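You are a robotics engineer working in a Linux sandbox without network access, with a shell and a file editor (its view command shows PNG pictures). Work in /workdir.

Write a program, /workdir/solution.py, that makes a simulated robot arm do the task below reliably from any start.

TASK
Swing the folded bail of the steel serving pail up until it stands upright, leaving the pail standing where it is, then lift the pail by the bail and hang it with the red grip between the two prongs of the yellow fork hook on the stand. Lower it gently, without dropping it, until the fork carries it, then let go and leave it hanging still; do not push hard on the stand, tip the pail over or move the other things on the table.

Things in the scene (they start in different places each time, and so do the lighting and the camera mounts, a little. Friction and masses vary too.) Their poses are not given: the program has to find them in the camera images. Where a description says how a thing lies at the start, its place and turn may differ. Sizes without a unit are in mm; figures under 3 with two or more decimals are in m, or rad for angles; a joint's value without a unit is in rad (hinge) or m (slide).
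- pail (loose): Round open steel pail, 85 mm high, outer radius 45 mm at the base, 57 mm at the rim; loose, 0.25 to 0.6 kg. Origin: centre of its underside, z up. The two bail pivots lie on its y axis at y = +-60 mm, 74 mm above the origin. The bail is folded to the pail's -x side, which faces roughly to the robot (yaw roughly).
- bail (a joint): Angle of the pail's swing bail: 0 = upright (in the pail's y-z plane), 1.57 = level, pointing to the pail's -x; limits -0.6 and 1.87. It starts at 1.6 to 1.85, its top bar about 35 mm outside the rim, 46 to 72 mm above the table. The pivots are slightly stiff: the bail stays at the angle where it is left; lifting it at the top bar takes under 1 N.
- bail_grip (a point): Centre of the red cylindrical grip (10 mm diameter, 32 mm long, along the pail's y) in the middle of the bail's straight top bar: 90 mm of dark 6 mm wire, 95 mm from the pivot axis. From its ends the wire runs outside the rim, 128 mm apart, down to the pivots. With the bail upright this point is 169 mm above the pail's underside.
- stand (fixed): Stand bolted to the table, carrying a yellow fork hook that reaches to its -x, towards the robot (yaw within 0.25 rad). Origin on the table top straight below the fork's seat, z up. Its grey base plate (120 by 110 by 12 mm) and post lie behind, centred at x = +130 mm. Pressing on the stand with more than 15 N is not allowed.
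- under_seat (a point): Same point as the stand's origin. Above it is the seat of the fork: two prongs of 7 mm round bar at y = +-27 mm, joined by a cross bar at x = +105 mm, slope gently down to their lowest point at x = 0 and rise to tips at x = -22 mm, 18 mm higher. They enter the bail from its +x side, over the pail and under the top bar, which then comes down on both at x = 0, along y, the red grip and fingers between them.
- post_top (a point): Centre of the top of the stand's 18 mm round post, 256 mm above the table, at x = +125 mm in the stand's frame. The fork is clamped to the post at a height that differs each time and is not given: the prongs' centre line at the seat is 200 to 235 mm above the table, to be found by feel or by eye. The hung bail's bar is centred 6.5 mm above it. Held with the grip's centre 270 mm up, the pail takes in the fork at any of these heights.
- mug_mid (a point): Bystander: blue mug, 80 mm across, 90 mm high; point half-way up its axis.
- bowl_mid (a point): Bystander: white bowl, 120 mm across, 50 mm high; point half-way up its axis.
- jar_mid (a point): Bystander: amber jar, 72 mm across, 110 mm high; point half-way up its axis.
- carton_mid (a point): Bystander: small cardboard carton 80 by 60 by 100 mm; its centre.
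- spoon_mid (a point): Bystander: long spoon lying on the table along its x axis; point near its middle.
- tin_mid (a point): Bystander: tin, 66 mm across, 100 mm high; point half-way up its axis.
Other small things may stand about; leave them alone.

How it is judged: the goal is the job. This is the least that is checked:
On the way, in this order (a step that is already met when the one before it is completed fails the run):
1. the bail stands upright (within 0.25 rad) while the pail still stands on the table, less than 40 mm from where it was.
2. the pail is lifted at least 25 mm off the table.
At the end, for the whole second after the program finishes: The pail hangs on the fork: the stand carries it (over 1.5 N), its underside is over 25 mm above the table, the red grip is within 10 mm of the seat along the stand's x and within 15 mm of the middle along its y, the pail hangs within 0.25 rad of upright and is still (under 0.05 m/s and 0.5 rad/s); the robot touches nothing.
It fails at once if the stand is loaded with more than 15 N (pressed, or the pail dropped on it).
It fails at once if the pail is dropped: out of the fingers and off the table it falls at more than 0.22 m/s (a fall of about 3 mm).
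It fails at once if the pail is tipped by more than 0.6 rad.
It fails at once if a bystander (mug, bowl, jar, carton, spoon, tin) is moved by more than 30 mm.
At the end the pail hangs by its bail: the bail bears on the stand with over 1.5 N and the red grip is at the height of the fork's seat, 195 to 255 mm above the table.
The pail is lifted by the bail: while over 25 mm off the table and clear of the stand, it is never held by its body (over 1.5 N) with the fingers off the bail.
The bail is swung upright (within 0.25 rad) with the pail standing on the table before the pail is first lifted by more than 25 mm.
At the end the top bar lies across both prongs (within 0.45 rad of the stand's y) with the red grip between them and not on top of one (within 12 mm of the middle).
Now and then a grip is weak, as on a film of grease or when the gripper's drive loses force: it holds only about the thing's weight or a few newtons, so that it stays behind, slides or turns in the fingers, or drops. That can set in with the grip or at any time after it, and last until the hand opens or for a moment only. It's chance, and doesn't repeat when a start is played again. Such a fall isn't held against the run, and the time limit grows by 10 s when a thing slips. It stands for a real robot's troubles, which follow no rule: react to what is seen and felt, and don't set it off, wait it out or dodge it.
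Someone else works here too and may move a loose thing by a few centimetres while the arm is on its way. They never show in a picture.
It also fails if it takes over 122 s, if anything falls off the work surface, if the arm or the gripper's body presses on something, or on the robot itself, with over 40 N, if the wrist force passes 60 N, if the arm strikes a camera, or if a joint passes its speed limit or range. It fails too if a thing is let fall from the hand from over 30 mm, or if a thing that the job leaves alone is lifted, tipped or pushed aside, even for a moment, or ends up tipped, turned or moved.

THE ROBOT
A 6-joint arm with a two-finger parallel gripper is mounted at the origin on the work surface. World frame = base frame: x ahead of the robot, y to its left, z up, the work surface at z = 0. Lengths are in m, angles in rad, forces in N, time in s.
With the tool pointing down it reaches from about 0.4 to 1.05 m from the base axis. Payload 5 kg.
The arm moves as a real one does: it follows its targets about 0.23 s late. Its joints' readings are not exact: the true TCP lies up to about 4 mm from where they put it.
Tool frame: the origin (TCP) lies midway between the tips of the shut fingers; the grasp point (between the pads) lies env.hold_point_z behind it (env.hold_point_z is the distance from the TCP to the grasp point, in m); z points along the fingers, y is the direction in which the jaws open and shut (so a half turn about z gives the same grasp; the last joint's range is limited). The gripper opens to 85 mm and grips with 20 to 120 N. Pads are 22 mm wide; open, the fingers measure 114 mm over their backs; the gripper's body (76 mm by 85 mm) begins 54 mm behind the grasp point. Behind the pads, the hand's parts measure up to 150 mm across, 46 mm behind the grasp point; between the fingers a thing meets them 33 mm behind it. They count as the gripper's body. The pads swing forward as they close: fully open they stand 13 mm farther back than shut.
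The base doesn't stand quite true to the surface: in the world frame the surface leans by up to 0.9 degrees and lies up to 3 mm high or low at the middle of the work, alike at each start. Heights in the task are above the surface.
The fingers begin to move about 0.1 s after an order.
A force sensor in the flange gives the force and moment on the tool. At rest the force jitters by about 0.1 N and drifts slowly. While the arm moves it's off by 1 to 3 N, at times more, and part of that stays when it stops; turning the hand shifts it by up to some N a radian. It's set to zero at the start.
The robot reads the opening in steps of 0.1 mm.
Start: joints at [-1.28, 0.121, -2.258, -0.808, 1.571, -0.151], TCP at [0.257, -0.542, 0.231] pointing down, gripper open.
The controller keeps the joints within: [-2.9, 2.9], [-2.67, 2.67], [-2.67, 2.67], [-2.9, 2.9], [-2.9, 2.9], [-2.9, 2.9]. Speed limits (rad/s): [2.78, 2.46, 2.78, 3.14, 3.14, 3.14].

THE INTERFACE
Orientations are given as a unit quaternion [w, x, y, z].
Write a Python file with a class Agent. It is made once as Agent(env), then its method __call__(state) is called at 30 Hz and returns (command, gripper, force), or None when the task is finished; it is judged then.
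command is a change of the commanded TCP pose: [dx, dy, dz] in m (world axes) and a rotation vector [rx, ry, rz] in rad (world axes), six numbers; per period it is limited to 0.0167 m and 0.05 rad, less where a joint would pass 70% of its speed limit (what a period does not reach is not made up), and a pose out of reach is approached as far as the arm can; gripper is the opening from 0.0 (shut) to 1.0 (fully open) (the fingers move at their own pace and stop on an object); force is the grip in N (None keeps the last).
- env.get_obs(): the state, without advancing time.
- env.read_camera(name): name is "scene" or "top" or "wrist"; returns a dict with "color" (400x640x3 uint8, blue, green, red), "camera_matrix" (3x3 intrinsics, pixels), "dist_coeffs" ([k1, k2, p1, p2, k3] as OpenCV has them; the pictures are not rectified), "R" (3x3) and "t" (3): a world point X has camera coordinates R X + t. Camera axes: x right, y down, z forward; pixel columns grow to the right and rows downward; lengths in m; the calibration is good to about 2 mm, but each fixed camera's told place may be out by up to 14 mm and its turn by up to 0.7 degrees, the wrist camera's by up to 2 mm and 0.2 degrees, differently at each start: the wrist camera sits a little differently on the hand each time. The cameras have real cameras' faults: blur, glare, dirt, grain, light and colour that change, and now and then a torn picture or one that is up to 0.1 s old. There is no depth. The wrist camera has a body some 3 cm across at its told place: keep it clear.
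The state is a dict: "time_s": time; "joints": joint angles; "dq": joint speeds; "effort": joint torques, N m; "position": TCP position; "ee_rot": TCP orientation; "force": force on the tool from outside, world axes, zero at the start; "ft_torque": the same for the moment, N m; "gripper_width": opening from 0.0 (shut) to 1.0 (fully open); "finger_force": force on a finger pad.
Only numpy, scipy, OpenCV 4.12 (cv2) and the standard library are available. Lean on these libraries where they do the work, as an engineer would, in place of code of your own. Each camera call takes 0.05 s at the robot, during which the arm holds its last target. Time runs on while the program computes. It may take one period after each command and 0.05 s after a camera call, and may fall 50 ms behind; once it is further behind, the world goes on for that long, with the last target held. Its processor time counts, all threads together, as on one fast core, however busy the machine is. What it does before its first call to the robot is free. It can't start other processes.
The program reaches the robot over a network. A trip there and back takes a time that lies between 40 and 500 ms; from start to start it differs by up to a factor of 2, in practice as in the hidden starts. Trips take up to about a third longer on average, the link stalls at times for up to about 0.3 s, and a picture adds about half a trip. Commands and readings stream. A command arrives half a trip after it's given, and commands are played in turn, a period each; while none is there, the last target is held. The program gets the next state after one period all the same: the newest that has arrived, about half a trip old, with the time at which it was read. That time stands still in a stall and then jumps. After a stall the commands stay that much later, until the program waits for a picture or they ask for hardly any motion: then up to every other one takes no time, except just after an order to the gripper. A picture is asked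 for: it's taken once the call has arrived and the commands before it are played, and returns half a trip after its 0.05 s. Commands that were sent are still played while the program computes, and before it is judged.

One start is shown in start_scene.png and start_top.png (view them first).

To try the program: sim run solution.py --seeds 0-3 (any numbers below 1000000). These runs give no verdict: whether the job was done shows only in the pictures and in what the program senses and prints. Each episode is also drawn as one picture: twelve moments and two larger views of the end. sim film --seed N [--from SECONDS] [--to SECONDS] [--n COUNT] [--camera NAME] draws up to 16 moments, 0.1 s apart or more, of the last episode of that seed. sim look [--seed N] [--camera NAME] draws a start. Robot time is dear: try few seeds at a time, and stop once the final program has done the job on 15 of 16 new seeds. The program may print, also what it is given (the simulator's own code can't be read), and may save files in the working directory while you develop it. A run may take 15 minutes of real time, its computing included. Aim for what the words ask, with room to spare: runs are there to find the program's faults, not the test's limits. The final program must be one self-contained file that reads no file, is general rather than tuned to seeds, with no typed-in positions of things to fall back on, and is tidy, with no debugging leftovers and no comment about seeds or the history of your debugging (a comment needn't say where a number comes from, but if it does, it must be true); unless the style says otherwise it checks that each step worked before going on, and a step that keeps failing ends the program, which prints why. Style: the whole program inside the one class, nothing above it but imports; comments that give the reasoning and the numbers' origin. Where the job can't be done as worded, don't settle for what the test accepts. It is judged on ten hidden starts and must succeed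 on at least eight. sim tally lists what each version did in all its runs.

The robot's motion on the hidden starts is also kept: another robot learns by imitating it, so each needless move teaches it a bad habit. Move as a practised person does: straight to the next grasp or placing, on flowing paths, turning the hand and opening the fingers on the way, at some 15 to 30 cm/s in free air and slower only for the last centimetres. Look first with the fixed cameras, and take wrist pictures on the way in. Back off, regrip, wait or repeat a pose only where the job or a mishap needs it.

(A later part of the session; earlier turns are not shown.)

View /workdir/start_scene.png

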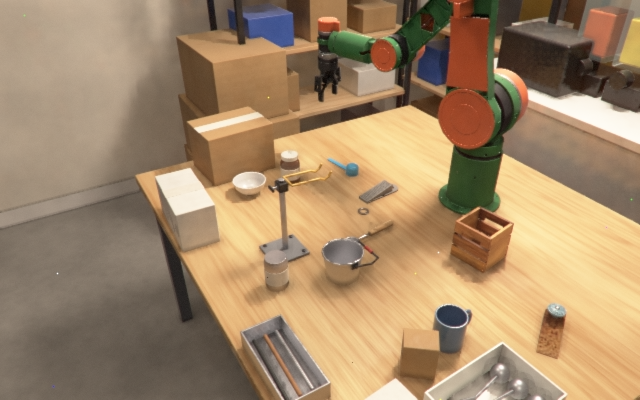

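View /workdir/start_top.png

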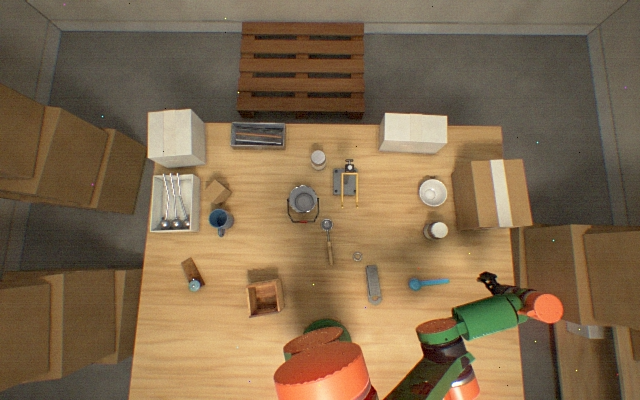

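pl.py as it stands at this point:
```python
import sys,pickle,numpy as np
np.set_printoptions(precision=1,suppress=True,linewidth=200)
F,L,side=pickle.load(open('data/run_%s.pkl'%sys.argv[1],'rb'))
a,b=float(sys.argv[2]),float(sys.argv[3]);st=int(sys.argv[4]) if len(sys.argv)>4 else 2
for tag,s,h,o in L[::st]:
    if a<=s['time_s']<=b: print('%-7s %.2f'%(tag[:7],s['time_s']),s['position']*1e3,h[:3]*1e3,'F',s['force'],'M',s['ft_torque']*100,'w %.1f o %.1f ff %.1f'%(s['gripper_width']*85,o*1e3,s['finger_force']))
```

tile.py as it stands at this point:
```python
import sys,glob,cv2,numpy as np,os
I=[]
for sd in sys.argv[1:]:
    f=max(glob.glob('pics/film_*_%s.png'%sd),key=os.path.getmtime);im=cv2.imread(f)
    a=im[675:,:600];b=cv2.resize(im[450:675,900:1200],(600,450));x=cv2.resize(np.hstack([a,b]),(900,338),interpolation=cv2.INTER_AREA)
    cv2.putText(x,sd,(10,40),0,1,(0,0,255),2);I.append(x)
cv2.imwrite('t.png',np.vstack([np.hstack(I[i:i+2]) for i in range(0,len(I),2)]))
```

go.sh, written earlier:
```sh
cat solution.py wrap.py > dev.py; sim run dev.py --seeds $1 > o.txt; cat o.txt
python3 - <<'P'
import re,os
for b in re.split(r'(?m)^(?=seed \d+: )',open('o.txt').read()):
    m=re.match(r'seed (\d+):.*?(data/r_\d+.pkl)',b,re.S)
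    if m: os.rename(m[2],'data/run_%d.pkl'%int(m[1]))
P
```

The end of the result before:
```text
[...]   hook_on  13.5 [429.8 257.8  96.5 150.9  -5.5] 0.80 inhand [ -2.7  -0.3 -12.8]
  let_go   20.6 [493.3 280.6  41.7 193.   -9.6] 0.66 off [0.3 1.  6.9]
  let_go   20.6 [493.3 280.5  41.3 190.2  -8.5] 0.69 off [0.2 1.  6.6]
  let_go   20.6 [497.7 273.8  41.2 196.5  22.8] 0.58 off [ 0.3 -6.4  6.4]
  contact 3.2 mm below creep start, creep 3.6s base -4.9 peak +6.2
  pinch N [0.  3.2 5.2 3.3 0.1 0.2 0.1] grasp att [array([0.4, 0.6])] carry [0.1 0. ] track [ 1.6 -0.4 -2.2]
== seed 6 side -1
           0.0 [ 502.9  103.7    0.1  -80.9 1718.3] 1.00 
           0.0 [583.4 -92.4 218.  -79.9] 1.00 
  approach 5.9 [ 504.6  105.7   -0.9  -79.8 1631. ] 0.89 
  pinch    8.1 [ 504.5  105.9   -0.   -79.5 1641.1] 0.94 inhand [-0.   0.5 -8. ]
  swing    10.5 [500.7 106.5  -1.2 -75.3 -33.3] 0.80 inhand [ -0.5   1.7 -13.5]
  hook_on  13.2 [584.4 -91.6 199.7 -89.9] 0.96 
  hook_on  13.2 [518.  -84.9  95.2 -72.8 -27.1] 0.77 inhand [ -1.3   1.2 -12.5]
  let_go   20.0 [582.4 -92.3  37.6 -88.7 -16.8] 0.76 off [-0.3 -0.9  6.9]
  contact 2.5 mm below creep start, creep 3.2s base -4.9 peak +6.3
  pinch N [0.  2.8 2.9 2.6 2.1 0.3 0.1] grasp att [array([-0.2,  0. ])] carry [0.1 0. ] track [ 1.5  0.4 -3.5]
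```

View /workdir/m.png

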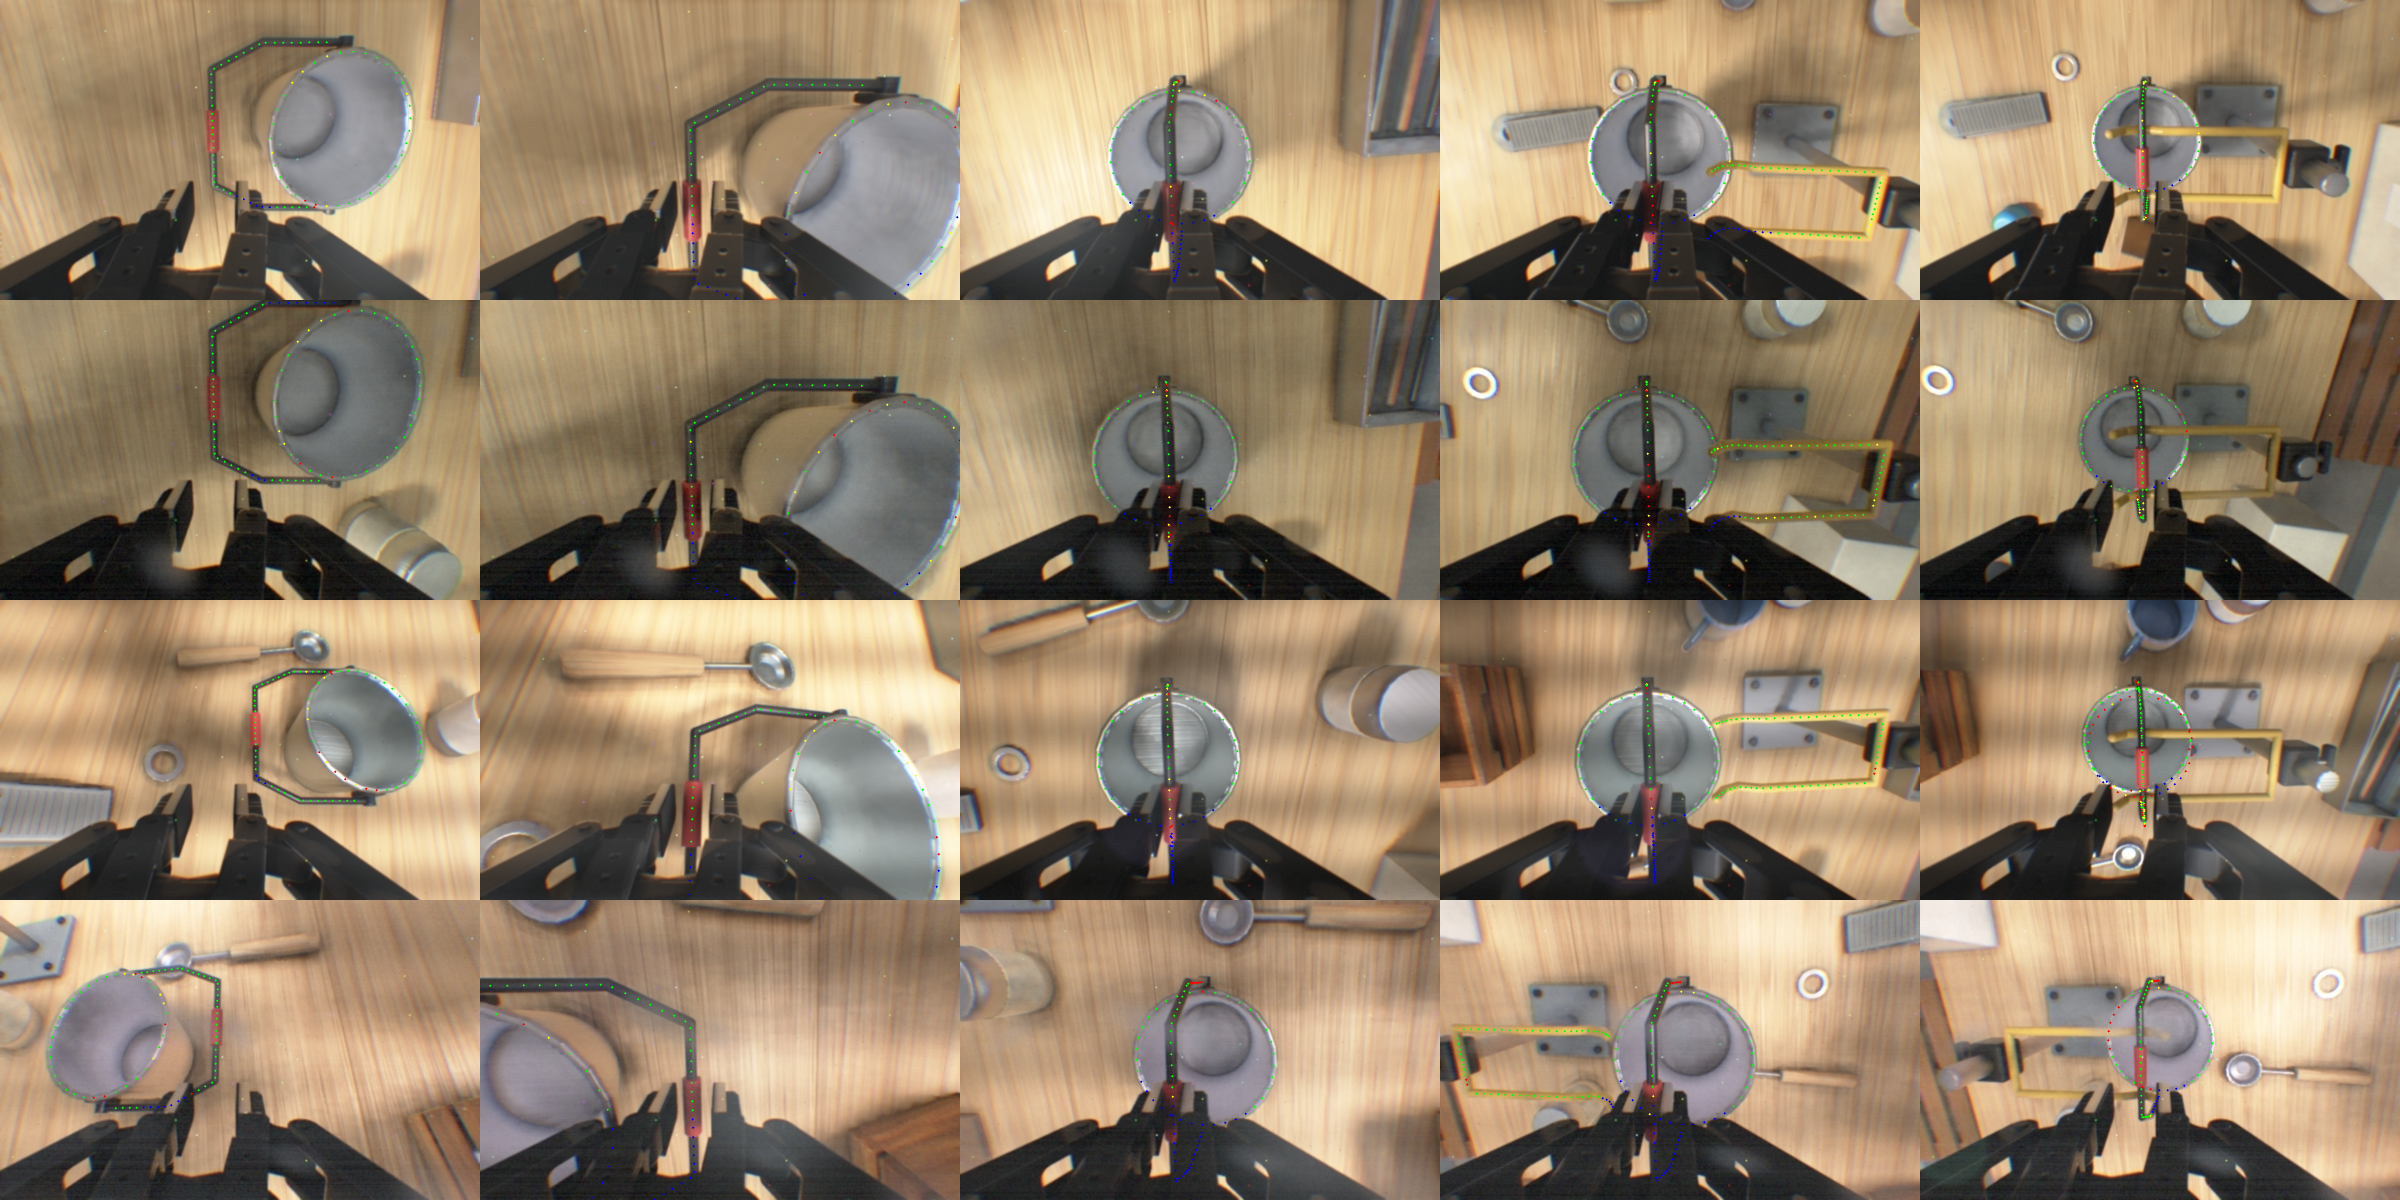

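```bash
cd /workdir && python3 pl.py 6 9.3 11 2 | cut -c1-160
(cat solution.py wrap.py; cat <<'E'

_Dev = Agent
class Agent(_Dev):
    done=False
    def approach(s):
        yield from super().approach()
        if not s.done: s.done=True;s.pail[:2]+=[0.012,-0.019]
E
) > dev.py; sim run dev.py --seeds 115 | tee o.txt; mv $(grep -o 'data/r_[0-9]*.pkl' o.txt | head -1) data/run_115.pkl; python3 an.py 115
```

```text
swing   9.35 [435.4 111.5 129.6] [491.1 106.8 154.4] F [-2.5 -0.4  1.2] M [ 2.  73.6  2.7] w 12.0 o 12.0 ff 2.0
swing   9.43 [441.7 110.9 135.9] [498.6 106.2 153.8] F [-2.4 -1.3  2.1] M [ 1.7 72.5  2.9] w 12.0 o 12.0 ff 1.9
swing   9.49 [448.3 110.4 141.6] [503.7 105.8 153.2] F [-2.9 -0.1  1.9] M [ 2.2 70.2  0.7] w 12.0 o 12.0 ff 1.8
swing   9.56 [455.9 109.8 147.3] [506.1 105.6 152.9] F [-0.4 -1.8  0.7] M [-1.8 24.2  1.7] w 12.0 o 12.0 ff 0.6
swing   9.62 [463.8 109.2 151.7] [506.8 105.5 152.9] F [-0.6 -1.7  1.1] M [-5.4 13.   4.2] w 12.0 o 12.0 ff 0.3
swing   9.68 [469.8 108.7 152.8] [506.9 105.5 152.9] F [-0.7 -0.9  0.8] M [-2.8 17.2  2.3] w 12.0 o 12.0 ff 0.2
swing   9.75 [476.  108.  151.6] [506.9 105.5 152.9] F [-0.  -1.9  0.6] M [-1.6 12.7  1.4] w 12.0 o 12.0 ff 0.2
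swing   9.82 [483.5 107.2 149.8] [506.9 105.5 152.9] F [-0.1 -1.4  1.1] M [-0.6 14.7  1.8] w 12.0 o 12.0 ff 0.1
swing   9.88 [489.5 106.7 149. ] [506.9 105.5 152.9] F [ 0.3 -0.4  0.1] M [-2.6 12.9  3.4] w 12.0 o 12.0 ff 0.1
swing   9.96 [496.3 106.1 149.2] [506.9 105.5 152.9] F [-0.2 -0.7 -0. ] M [ 0.3 10.4 -0.1] w 12.0 o 0.0 ff 0.1
swing   10.03 [500.8 105.8 150.5] [506.9 105.5 152.9] F [ 0.9 -0.8 -0.2] M [-1.3  8.5 -0. ] w 12.0 o 0.0 ff 0.1
carry   10.08 [503.4 105.7 152.1] [506.9 105.5 153. ] F [ 0.2 -0.2  1.9] M [ 2.  13.7  0.3] w 12.0 o 0.0 ff 0.1
carry   10.58 [507.8 105.5 154.6] [506.9 105.5 154. ] F [-0.1 -1.5 13.8] M [-10. -10.   1.] w 8.3 o 0.0 ff 39.9
carry   10.65 [507.8 105.5 154.6] [506.9 105.5 156.7] F [-0.  -1.5 13.3] M [-9.  -8.8  1.9] w 8.3 o 0.0 ff 39.8
carry   10.72 [507.8 105.5 154.6] [506.9 105.5 161.9] F [-0.3 -1.5 13.7] M [-9.4 -8.5  2. ] w 8.3 o 0.0 ff 39.8
carry   10.78 [507.8 105.5 154.6] [506.9 105.5 169.9] F [-0.2 -1.3 13.6] M [-10.1  -8.5   2.2] w 8.3 o 0.0 ff 39.8
carry   10.84 [507.8 105.5 154.6] [506.9 105.5 180.5] F [-0.1 -1.4 13.4] M [-9.8 -8.9  2. ] w 8.3 o 0.0 ff 39.8
carry   10.92 [507.8 105.5 154.6] [506.9 105.5 193.8] F [-0.1 -1.2 13.3] M [-9.3 -8.2  2. ] w 8.3 o 0.0 ff 39.8
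carry   10.98 [507.6 105.5 154.6] [506.9 105.5 209.3] F [ 0.6 -1.1 14.2] M [ -7.  -38.6   3.4] w 8.3 o 0.0 ff 39.9
seed 115: ran (23.99 s, 0.25 s of it while the program computed)
  peaks (forces smoothed over 0.04 s; joint_speed as a share of its limit): {'wrist_N': 4.54, 'joint_speed': 0.32}
  printed:
    grasp 0.11 [0.3   0.    0.017] data/r_708538.pkl
    At 5.4 s: the grip is not between the pads.
    grasp 0.15 [0.45  0.    0.017] data/r_708538.pkl
    Done: the pail hangs on the fork.
    data/r_708538.pkl appro 0.0 pinch 3.4 appro 6.6 pinch 8.3 swing 10.2 carry 12.6 hook_ 15.0 touch 17.5 let_g 20.5
seed 115 drawn, picture: /workdir/pics/film_101_115.png
1 run
== seed 115 side -1
           0.0 [ 640.3 -136.2   -0.1  442.1 1723.6] 0.93 
           0.0 [591.7 129.9 218.  -34.2] 1.00 
  approach 3.4 [ 645.2 -138.9   -4.3  442.8 1691.3] 0.78 
  pinch    5.4 [ 657.2 -157.9   -4.3  442.8 1691.3] 0.00 inhand [ -0.5   0.3 -15.7]
  pinch    5.4 [ 644.6 -139.3   -2.3  436.2 1722.4] 0.92 inhand [-23.3   3.5 -15.7]
  pinch    5.4 [ 653.1 -134.6   -2.1  455.  1685.4] 0.63 inhand [-22.2  -6.4 -16.4]
  approach 8.3 [ 647.8 -137.2   -4.3  445.7 1705.6] 0.83 
  pinch    10.2 [ 648.6 -136.8   -3.1  437.2 1742.8] 0.76 inhand [ -1.3   0.2 -13.1]
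  swing    12.6 [ 647.9 -137.3   -4.4  431.3   12.3] 0.79 inhand [  0.1   0.3 -16.1]
  hook_on  15.8 [601.2 126.5 199.3 -52.2] 0.95 
  hook_on  15.8 [531.  129.5  99.4 -52.7  10.4] 0.78 inhand [  1.5  -0.5 -15.7]
  let_go   22.6 [602.8 127.7  36.7 -56.7   7.9] 0.84 off [0.8 1.3 6.4]
  contact 2.4 mm below creep start, creep 3.0s base -3.5 peak +4.4
  pinch N [0.  3.  3.  2.9 0.5 0.1 0.1] grasp att [array([0.4, 0. ])] carry [0.2 0. ] track [ 1.5 -0.3 -4. ]
```

```bash
cd /workdir && awk 'length>120{print FILENAME": "FNR}' solution.py; grep -n -i "seed\|debug" solution.py; (sim run solution.py --seeds 300-303; sim run solution.py --seeds 304-307) | grep -v drawn; python3 tile.py $(seq 300 307)
```

View /workdir/t.png

```text
seed 300: ran (20.07 s, 0.17 s of it while the program computed)
  peaks (forces smoothed over 0.04 s; joint_speed as a share of its limit): {'wrist_N': 3.59, 'joint_speed': 0.45}; upsets: ['pail was moved 15 mm at 2.1 s']
  printed:
    Done: the pail hangs on the fork.
seed 301: ran (16.81 s, 0.17 s of it while the program computed)
  peaks (forces smoothed over 0.04 s; joint_speed as a share of its limit): {'wrist_N': 4.85, 'joint_speed': 0.36}; upsets: ['pail was moved 23 mm at 2.0 s']
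  printed:
    Done: the pail hangs on the fork.
seed 302: ran (19.39 s, 0.19 s of it while the program computed)
  peaks (forces smoothed over 0.04 s; joint_speed as a share of its limit): {'wrist_N': 6.11, 'joint_speed': 0.46}; upsets: ['pail was moved 35 mm at 2.3 s']
  printed:
    Done: the pail hangs on the fork.
seed 303: ran (19.36 s, 0.17 s of it while the program computed)
  peaks (forces smoothed over 0.04 s; joint_speed as a share of its limit): {'wrist_N': 6.71, 'joint_speed': 0.39}
  printed:
    Done: the pail hangs on the fork.
4 run
seed 304: ran (19.35 s, 0.19 s of it while the program computed)
  peaks (forces smoothed over 0.04 s; joint_speed as a share of its limit): {'wrist_N': 4.72, 'joint_speed': 0.41}
  printed:
    Done: the pail hangs on the fork.
seed 305: ran (19.67 s, 1.32 s of it while the program computed)
  peaks (forces smoothed over 0.04 s; joint_speed as a share of its limit): {'wrist_N': 15.1, 'joint_speed': 0.37}; upsets: ['pail was moved 32 mm at 2.1 s']
  printed:
    Done: the pail hangs on the fork.
seed 306: ran (19.96 s, 0.17 s of it while the program computed)
  peaks (forces smoothed over 0.04 s; joint_speed as a share of its limit): {'wrist_N': 6.56, 'joint_speed': 0.43}; upsets: ['pail was moved 31 mm at 2.2 s']
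  printed:
    Done: the pail hangs on the fork.
seed 307: ran (19.56 s, 0.18 s of it while the program computed)
  peaks (forces smoothed over 0.04 s; joint_speed as a share of its limit): {'wrist_N': 5.88, 'joint_speed': 0.37}
  printed:
    Done: the pail hangs on the fork.
4 run
```

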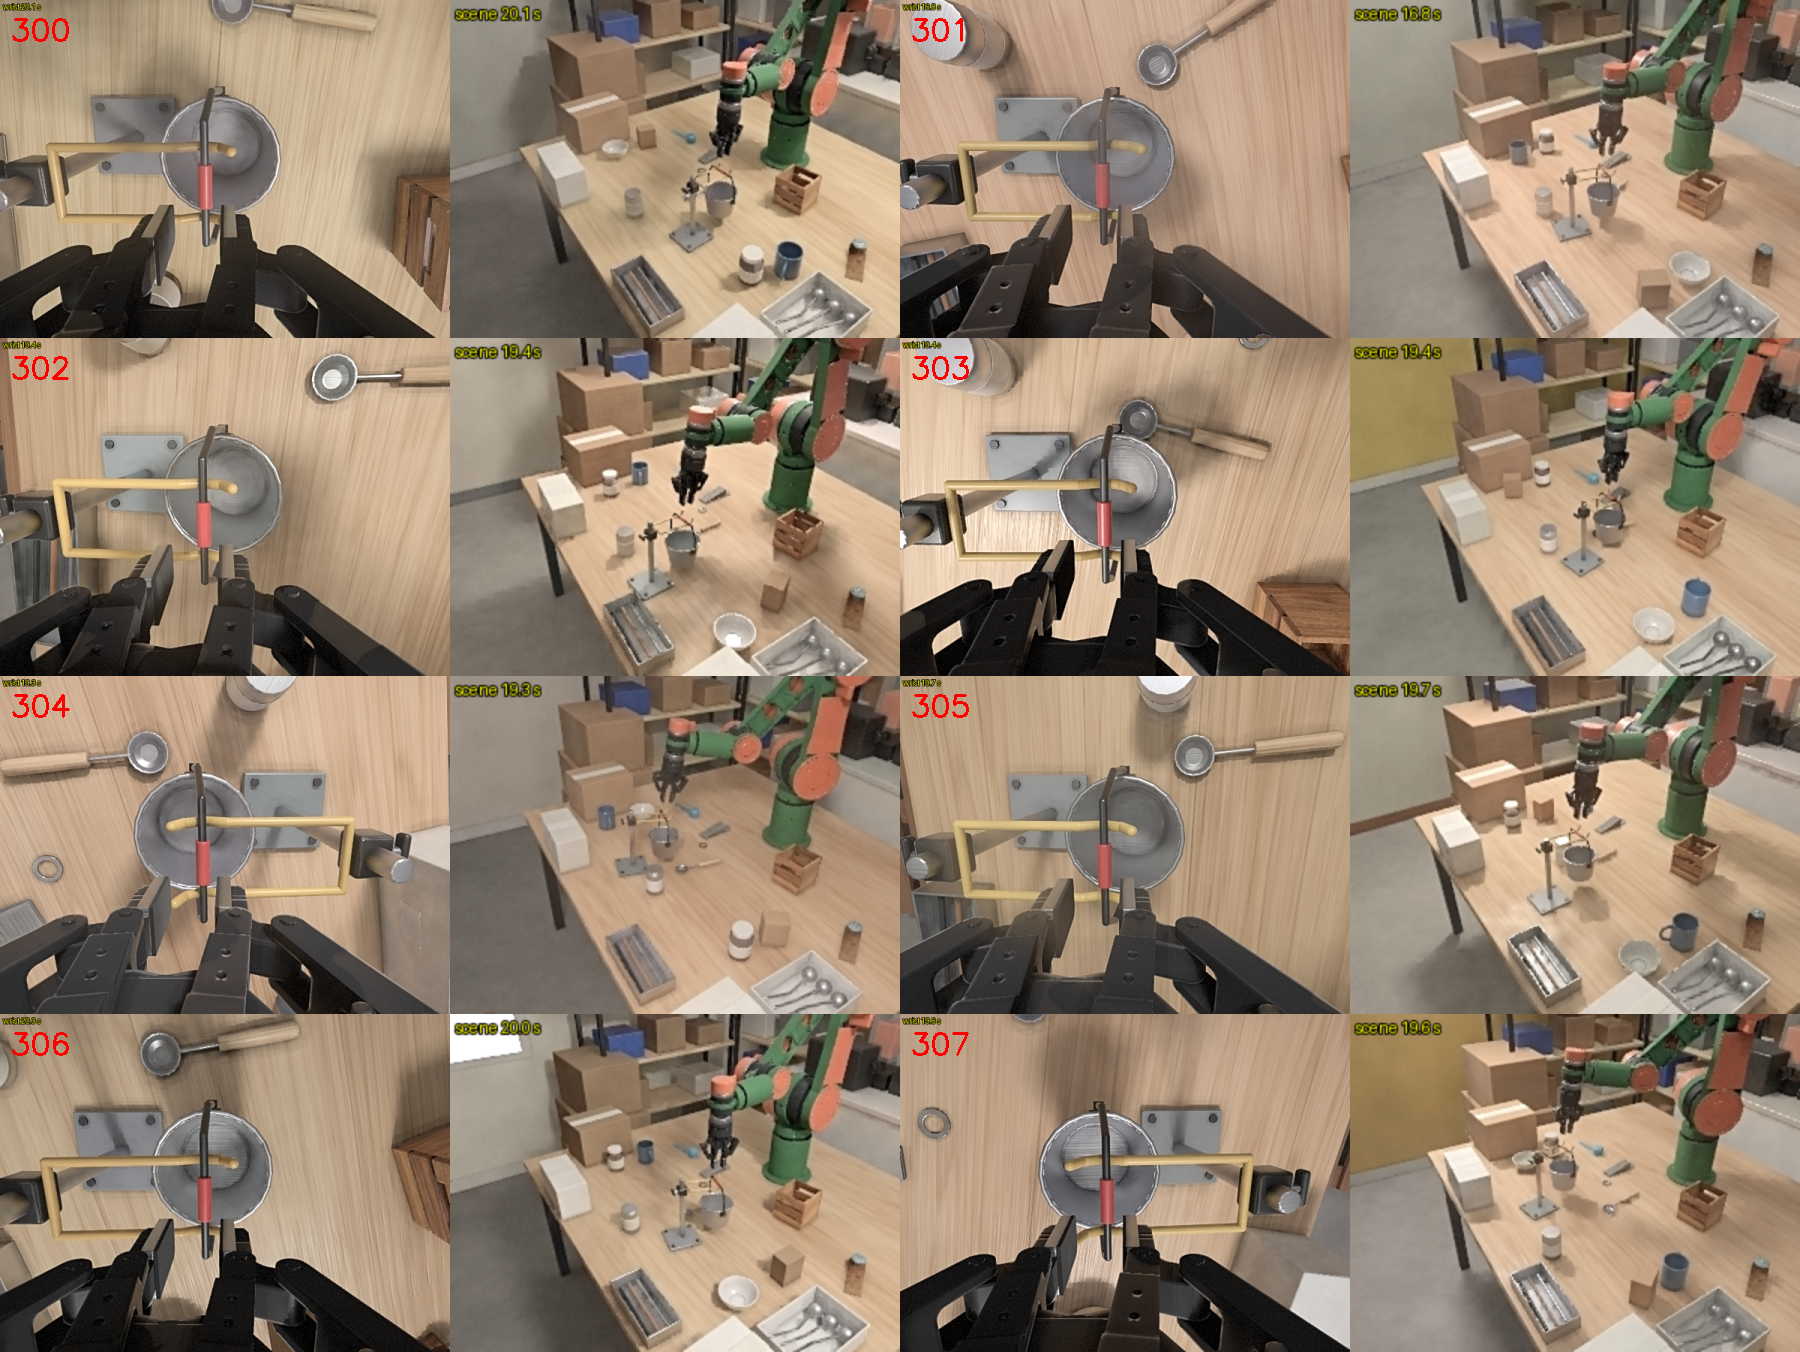

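```bash
cd /workdir && (sim run solution.py --seeds 308-311; sim run solution.py --seeds 312-315) | grep -v drawn; python3 tile.py $(seq 308 315); bash go.sh 305; python3 an.py 305; python3 - <<'E'
import pickle,numpy as np
F,L,side=pickle.load(open('data/run_305.pkl','rb'))
for tag in dict.fromkeys(l[0] for l in L):
    S=[l[1] for l in L if l[0]==tag];f=[np.linalg.norm(s['force']) for s in S];k=int(np.argmax(f))
    print(tag,round(S[k]['time_s'],2),S[k]['force'].round(1),S[k]['position'].round(3))
E
```

View /workdir/t.png

```text
seed 308: ran (18.42 s, 0.17 s of it while the program computed)
  peaks (forces smoothed over 0.04 s; joint_speed as a share of its limit): {'wrist_N': 3.71, 'joint_speed': 0.46}; upsets: ['pail was moved 21 mm at 2.1 s']
  printed:
    Done: the pail hangs on the fork.
seed 309: ran (19.39 s, 0.15 s of it while the program computed)
  peaks (forces smoothed over 0.04 s; joint_speed as a share of its limit): {'wrist_N': 6.6, 'joint_speed': 0.31}
  printed:
    Done: the pail hangs on the fork.
seed 310: ran (19.81 s, 0.17 s of it while the program computed)
  peaks (forces smoothed over 0.04 s; joint_speed as a share of its limit): {'wrist_N': 4.92, 'joint_speed': 0.34}
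  printed:
    Done: the pail hangs on the fork.
seed 311: ran (19.5 s, 0.18 s of it while the program computed)
  peaks (forces smoothed over 0.04 s; joint_speed as a share of its limit): {'wrist_N': 5.88, 'joint_speed': 0.38}
  printed:
    Done: the pail hangs on the fork.
4 run
seed 312: ran (23.13 s, 0.15 s of it while the program computed)
  peaks (forces smoothed over 0.04 s; joint_speed as a share of its limit): {'wrist_N': 5.88, 'joint_speed': 0.47}; upsets: ['pail was moved 31 mm at 3.7 s']
  printed:
    Done: the pail hangs on the fork.
seed 313: ran (20.48 s, 0.86 s of it while the program computed)
  peaks (forces smoothed over 0.04 s; joint_speed as a share of its limit): {'wrist_N': 14.26, 'joint_speed': 0.39}; upsets: ['pail was moved 16 mm at 2.8 s']
  printed:
    Done: the pail hangs on the fork.
seed 314: ran (18.99 s, 0.17 s of it while the program computed)
  peaks (forces smoothed over 0.04 s; joint_speed as a share of its limit): {'wrist_N': 6.27, 'joint_speed': 0.3}; upsets: ['pail was moved 18 mm at 2.3 s']
  printed:
    Done: the pail hangs on the fork.
seed 315: ran (21.28 s, 0.1 s of it while the program computed)
  peaks (forces smoothed over 0.04 s; joint_speed as a share of its limit): {'wrist_N': 3.89, 'joint_speed': 0.33}
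  printed:
    Done: the pail hangs on the fork.
4 run
seed 305: ran (19.61 s, 1.21 s of it while the program computed)
  peaks (forces smoothed over 0.04 s; joint_speed as a share of its limit): {'wrist_N': 15.18, 'joint_speed': 0.37}; upsets: ['pail was moved 32 mm at 2.1 s']
  printed:
    grasp 1.68 [0.3  0.6  0.01] data/r_687423.pkl
    Done: the pail hangs on the fork.
    data/r_687423.pkl appro 0.0 pinch 3.5 swing 6.7 carry 9.1 hook_ 11.3 touch 13.6 let_g 16.4
seed 305 drawn, picture: /workdir/pics/film_118_305.png
1 run
== seed 305 side -1
           0.0 [ 506.2 -186.9   -0.1  -78.6 1726.9] 0.95 
           0.0 [612.7  92.1 218.   13. ] 0.95 
  approach 3.5 [ 486.4 -178.    -6.4  -88.2 1798.1] 0.74 
  pinch    6.7 [ 488.4 -175.6   -2.4  -90.1 1809.6] 0.93 inhand [-3.7 -1.4 -8.4]
  swing    9.1 [ 486.3 -176.2   -4.8  -85.6    6.6] 0.85 inhand [ -2.6   1.3 -15.2]
  hook_on  11.9 [603.7  73.3 217.3   3. ] 0.98 
  hook_on  11.9 [550.3  91.5  98.2  14.    8.2] 0.77 inhand [ -1.6   0.8 -14.7]
  let_go   18.2 [603.1  74.2  55.    6.8  -3.5] 0.80 off [-0.3  0.9  6.7]
  contact 2.4 mm below creep start, creep 2.9s base -4.5 peak +6.1
  pinch N [0.  3.5 6.8 2.8 0.4 0.2 0.1] grasp att [array([0.2, 0.6])] carry [0.1 0. ] track [ 0.8 -0.1 -0.3]
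approach 2.16 [-3.1  1.4  0.6] [ 0.37  -0.34   0.185]
pinch 4.92 [-1.1  1.4  2.4] [ 0.417 -0.144  0.111]
swing 7.12 [4.  0.1 1.1] [ 0.397 -0.164  0.039]
carry 9.18 [-2.2  1.2 15.7] [ 0.489 -0.179  0.149]
hook_on 12.64 [-1.5  0.8 -6.4] [0.568 0.08  0.258]
touch_down 14.22 [-0.3 -1.  -5.3] [0.606 0.072 0.213]
let_go 16.42 [-0.4  0.2 -2.5] [0.606 0.072 0.211]
```

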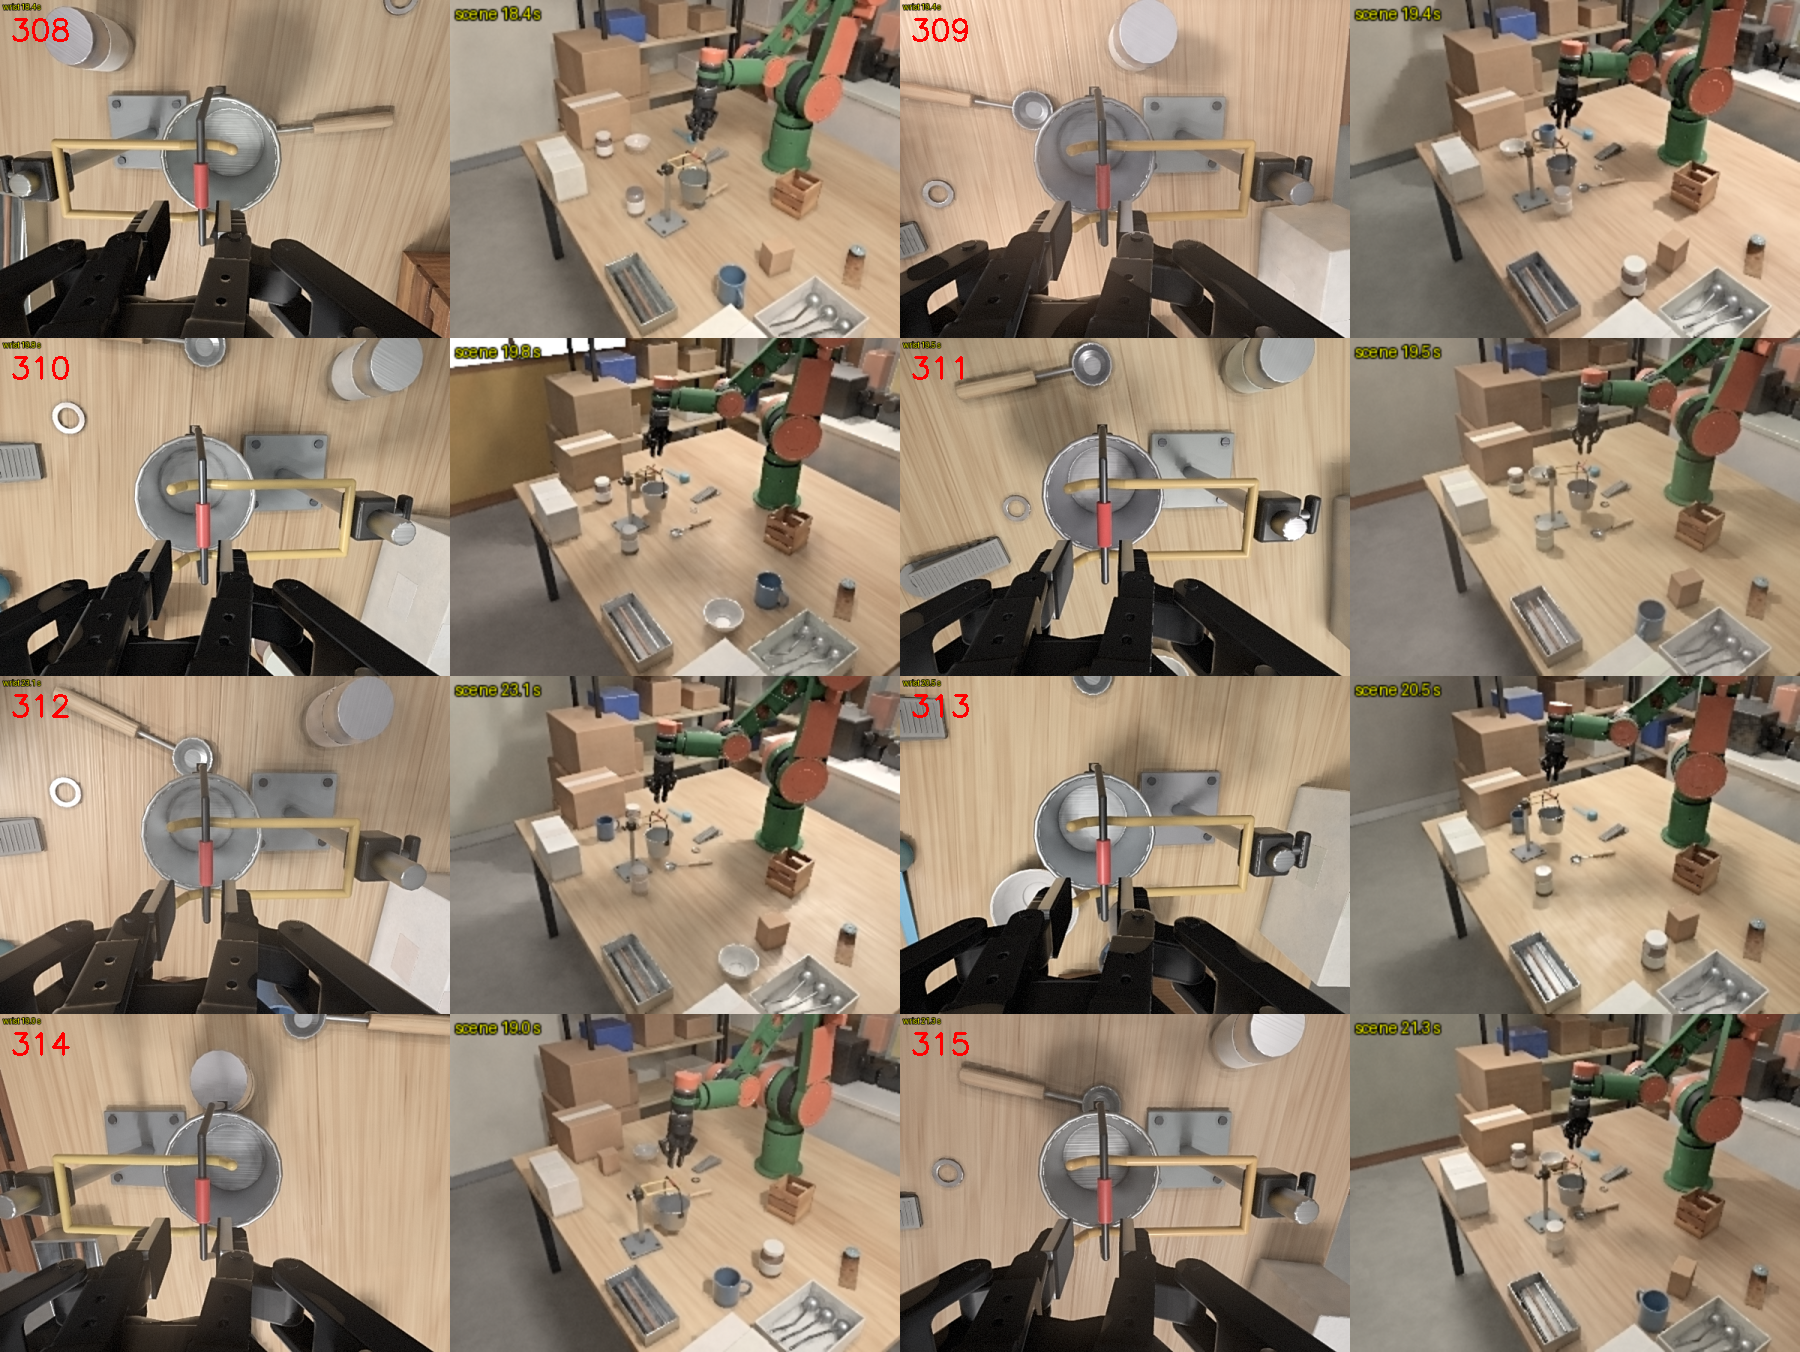

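```bash
cd /workdir && bash go.sh 313 | head -3; python3 an.py 313 | grep contact; python3 - <<'E'
import pickle,numpy as np,ast,re
F,L,side=pickle.load(open('data/run_313.pkl','rb'))
for tag in dict.fromkeys(l[0] for l in L):
    S=[l[1] for l in L if l[0]==tag];f=[np.linalg.norm(s['force']) for s in S];k=int(np.argmax(f))
    print(tag,round(S[k]['time_s'],2),S[k]['force'].round(1),S[k]['position'].round(3))
s=open('solution.py').read();t=ast.parse(s);print([type(n).__name__ for n in t.body])
print('unused:',[n.name for n in ast.walk(t) if isinstance(n,ast.FunctionDef) and len(re.findall(r'\b%s\b'%n.name,s))<2], 'open(' in s)
E
sim tally | tail -14; sed -n 104,175p solution.py
```

```text
seed 313: ran (20.5 s, 0.86 s of it while the program computed)
  peaks (forces smoothed over 0.04 s; joint_speed as a share of its limit): {'wrist_N': 14.85, 'joint_speed': 0.39}; upsets: ['pail was moved 16 mm at 2.8 s']
  printed:
  contact 2.7 mm below creep start, creep 3.2s base -4.1 peak +5.3
approach 2.89 [ 0.8  1.4 -4.2] [ 0.403 -0.062  0.187]
pinch 5.47 [ 0.7  2.4 -1.5] [0.41  0.113 0.102]
swing 7.21 [ 4.1  1.  -0.5] [0.405 0.079 0.041]
carry 9.63 [ 0.6  2.7 14. ] [0.501 0.071 0.154]
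hook_on 11.77 [ 0.4  2.  -5.6] [ 0.465 -0.244  0.253]
touch_down 14.4 [ 0.6  2.4 -4.6] [ 0.521 -0.29   0.222]
let_go 18.3 [ 1.   2.5 -1.6] [ 0.516 -0.288  0.232]
['Import', 'Import', 'Import', 'ImportFrom', 'ImportFrom', 'ImportFrom', 'ClassDef']
unused: ['__init__', '__call__'] False
versions 1-12: 79 runs
version 13, dev.py: 1 runs, on seeds 110; peak wrist force 6 N, highest fall 0 mm, largest shift of a thing to be left alone 0 mm
version 14, dev.py: 1 runs, on seeds 111; peak wrist force 5 N, highest fall 85 mm, largest shift of a thing to be left alone 0 mm
version 15, dev.py: 1 runs, on seeds 112; peak wrist force 15 N, highest fall 0 mm, largest shift of a thing to be left alone 0 mm
version 16, dev.py: 1 runs, on seeds 113; peak wrist force 62 N, highest fall 22 mm, largest shift of a thing to be left alone 0 mm
version 17, dev.py: 1 runs, on seeds 113; peak wrist force 6 N, highest fall 98 mm, largest shift of a thing to be left alone 0 mm
version 18, dev.py: 1 runs, on seeds 113; peak wrist force 6 N, highest fall 0 mm, largest shift of a thing to be left alone 0 mm
version 19, dev.py: 1 runs, on seeds 114; peak wrist force 20 N, highest fall 26 mm, largest shift of a thing to be left alone 0 mm
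version 20, solution.py: 8 runs, on seeds 200-207; peak wrist force 12 N, highest fall 0 mm, largest shift of a thing to be left alone 0 mm
version 21, dev.py: 2 runs, on seeds 203,206; peak wrist force 12 N, highest fall 0 mm, largest shift of a thing to be left alone 0 mm
version 22, dev.py: 6 runs, on seeds 6,16,203,206,305,313; peak wrist force 15 N, highest fall 0 mm, largest shift of a thing to be left alone 0 mm
version 23, dev.py: 1 runs, on seeds 115; peak wrist force 4 N, highest fall 0 mm, largest shift of a thing to be left alone 0 mm
version 24, solution.py as it stands: 16 runs, on seeds 300-315; peak wrist force 15 N, highest fall 0 mm, largest shift of a thing to be left alone 0 mm
        self.side = min(costs, key=costs.get)
        heading = Rotation.from_quat(self.state["ee_rot"], scalar_first=True).apply([1, 0, 0])
        self.hand = np.r_[self.state["position"], np.arctan2(heading[1], heading[0]) - self.side * np.pi / 2, 0, 0]

    def take_grip(self):
        """Returns how deep between the pads the grip is held."""
        for _ in range(3):
            yield from self.approach()
            cost, grasp = self.choose_grasp()
            if cost > self.UNSAFE:
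                raise self.Stuck("no way of taking the grip is within reach and clear of pail and stand")
            if (yield from self.pinch(grasp)):
                return grasp[2]
            print(f"At {self.state['time_s']:.1f} s: the grip is not between the pads.")
            yield from self.back_off(0.06)
        raise self.Mishap("three tries at the grip have failed")

    def approach(self):
        """Go to just short of the grip and measure the pail there, as late as can be, because
        it may be moved while the arm is on its way. The last 35 mm come down from above, so that
        the way there passes over the bystanders."""
        self.opening = self.OPEN
        for attempt in range(3):
            grasp = self.choose_grasp()[1]
            yield from self.travel(self.viewpoint(grasp, 0.035), self.viewpoint(grasp))
            view = yield from self.look()
            _, _, z, yaw, angle = self.pail
            variants = [[0, 0, z, yaw + a, angle + b] for a in np.arange(-0.4, 0.41, 0.1) for b in (-0.1, 0, 0.1)]
            span = 0.07 + 0.03 * attempt
            pail = self.locate(view, self.pail[:2], [span, span], variants, [0.02, 0.02, 0.006, 0.2, 0.15], 0.6)
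            if pail is not None:
                self.pail = pail
                # With much of the bail hidden the fit is loose; look again from the right place.
                if self.visible(view, self.placed(pail)[:, :3]).mean() > 0.6:
                    return
        raise self.Mishap("no good view of the pail")

    def pinch(self, grasp):
        """True if the grip is then both felt and seen between the pads."""
        path = self.way_in(grasp, self.hand)
        rest = self.state["force"]

        def bumped():   # in motion the sensor errs by 3 N and at times more
            return np.linalg.norm(self.state["force"] - rest) > 10

        left = np.linalg.norm(path[:, :3] - path[-1, :3], axis=1)
        if (yield from self.follow(path, np.clip(0.04 + 2.5 * left, 0, 0.2), until=bumped)):
            return False
        yield from self.wait(0.15)      # the arm lags by 0.23 s, the fingers by 0.1 s
        self.opening = self.PINCH
        view = yield from self.look(settle=0.15)        # while the fingers close
        pail = self.refit(view, self.pail, [0.005, 0.005, 0.003, 0.05, 0.05])
        if pail is not None and not self.between_pads(pail, view):
            self.pail = pail
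            return False
        return (yield from self.wait(1.2, until=lambda: self.width() < 0.012 and self.state["finger_force"] > 1))

    def swing(self, depth):
        """Lead the grip round the pivots, then squeeze it and see that the bail stands."""
        path = self.arc(self.hand, depth, self.choose_carry_tilt())
        # From 1.1 rad on the rear pad can push the bail, and a loose hold cannot force the pail.
        # The arm is some 0.15 rad behind the fingers' orders.
        angles = np.linspace(self.pail[4], 0, len(path))
        yield from self.follow(path, 0.13, openings=np.where(angles > 0.95, self.PINCH, self.LOOSE))
        yield from self.wait(0.25)      # squeezing while the hand still sinks would press the pail down
        self.opening = 0
        self.pail[4] = 0
        view = yield from self.look(settle=0.15)
        yield from self.wait(0.8, until=lambda: self.width() < 0.0095)
        self.carrying = True
        self.check_hold()
        pail = self.held_pail(view)
```

```bash
cd /workdir && cp solution.py v6.py && sed -i 's/"""True if the grip is then both felt and seen between the pads."""/"""True if the grip is then felt between the pads and the picture does not show it elsewhere."""/' solution.py && diff v6.py solution.py; sim run solution.py --seeds 316
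```

```bash
cd /workdir && cp $(ls -t pics/film_*_316.png | head -1) t.png; sim tally | tail -2
```

View /workdir/t.png

```text
142c142
<         """True if the grip is then both felt and seen between the pads."""
---
>         """True if the grip is then felt between the pads and the picture does not show it elsewhere."""
seed 316: ran (21.39 s, 0.23 s of it while the program computed)
  peaks (forces smoothed over 0.04 s; joint_speed as a share of its limit): {'wrist_N': 4.88, 'joint_speed': 0.43}; upsets: ['pail was moved 19 mm at 3.8 s']
  printed:
    Done: the pail hangs on the fork.
seed 316 drawn, picture: /workdir/pics/film_120_316.png
1 run
```

```text
version 24, solution.py: 16 runs, on seeds 300-315; peak wrist force 15 N, highest fall 0 mm, largest shift of a thing to be left alone 0 mm
version 25, solution.py as it stands: 1 runs, on seeds 316; peak wrist force 5 N, highest fall 0 mm, largest shift of a thing to be left alone 0 mm
```

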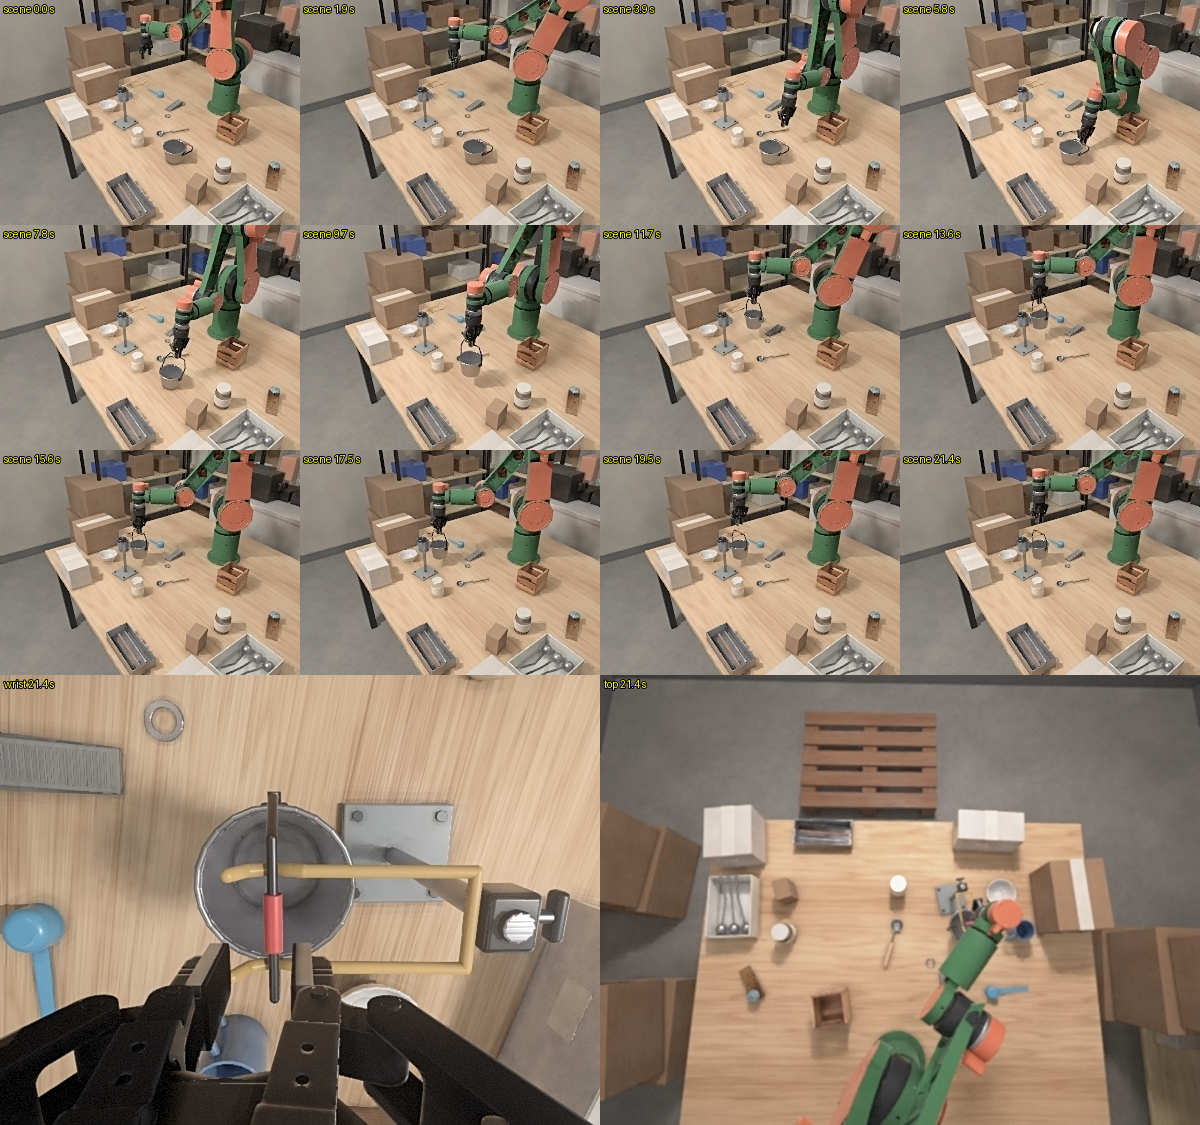

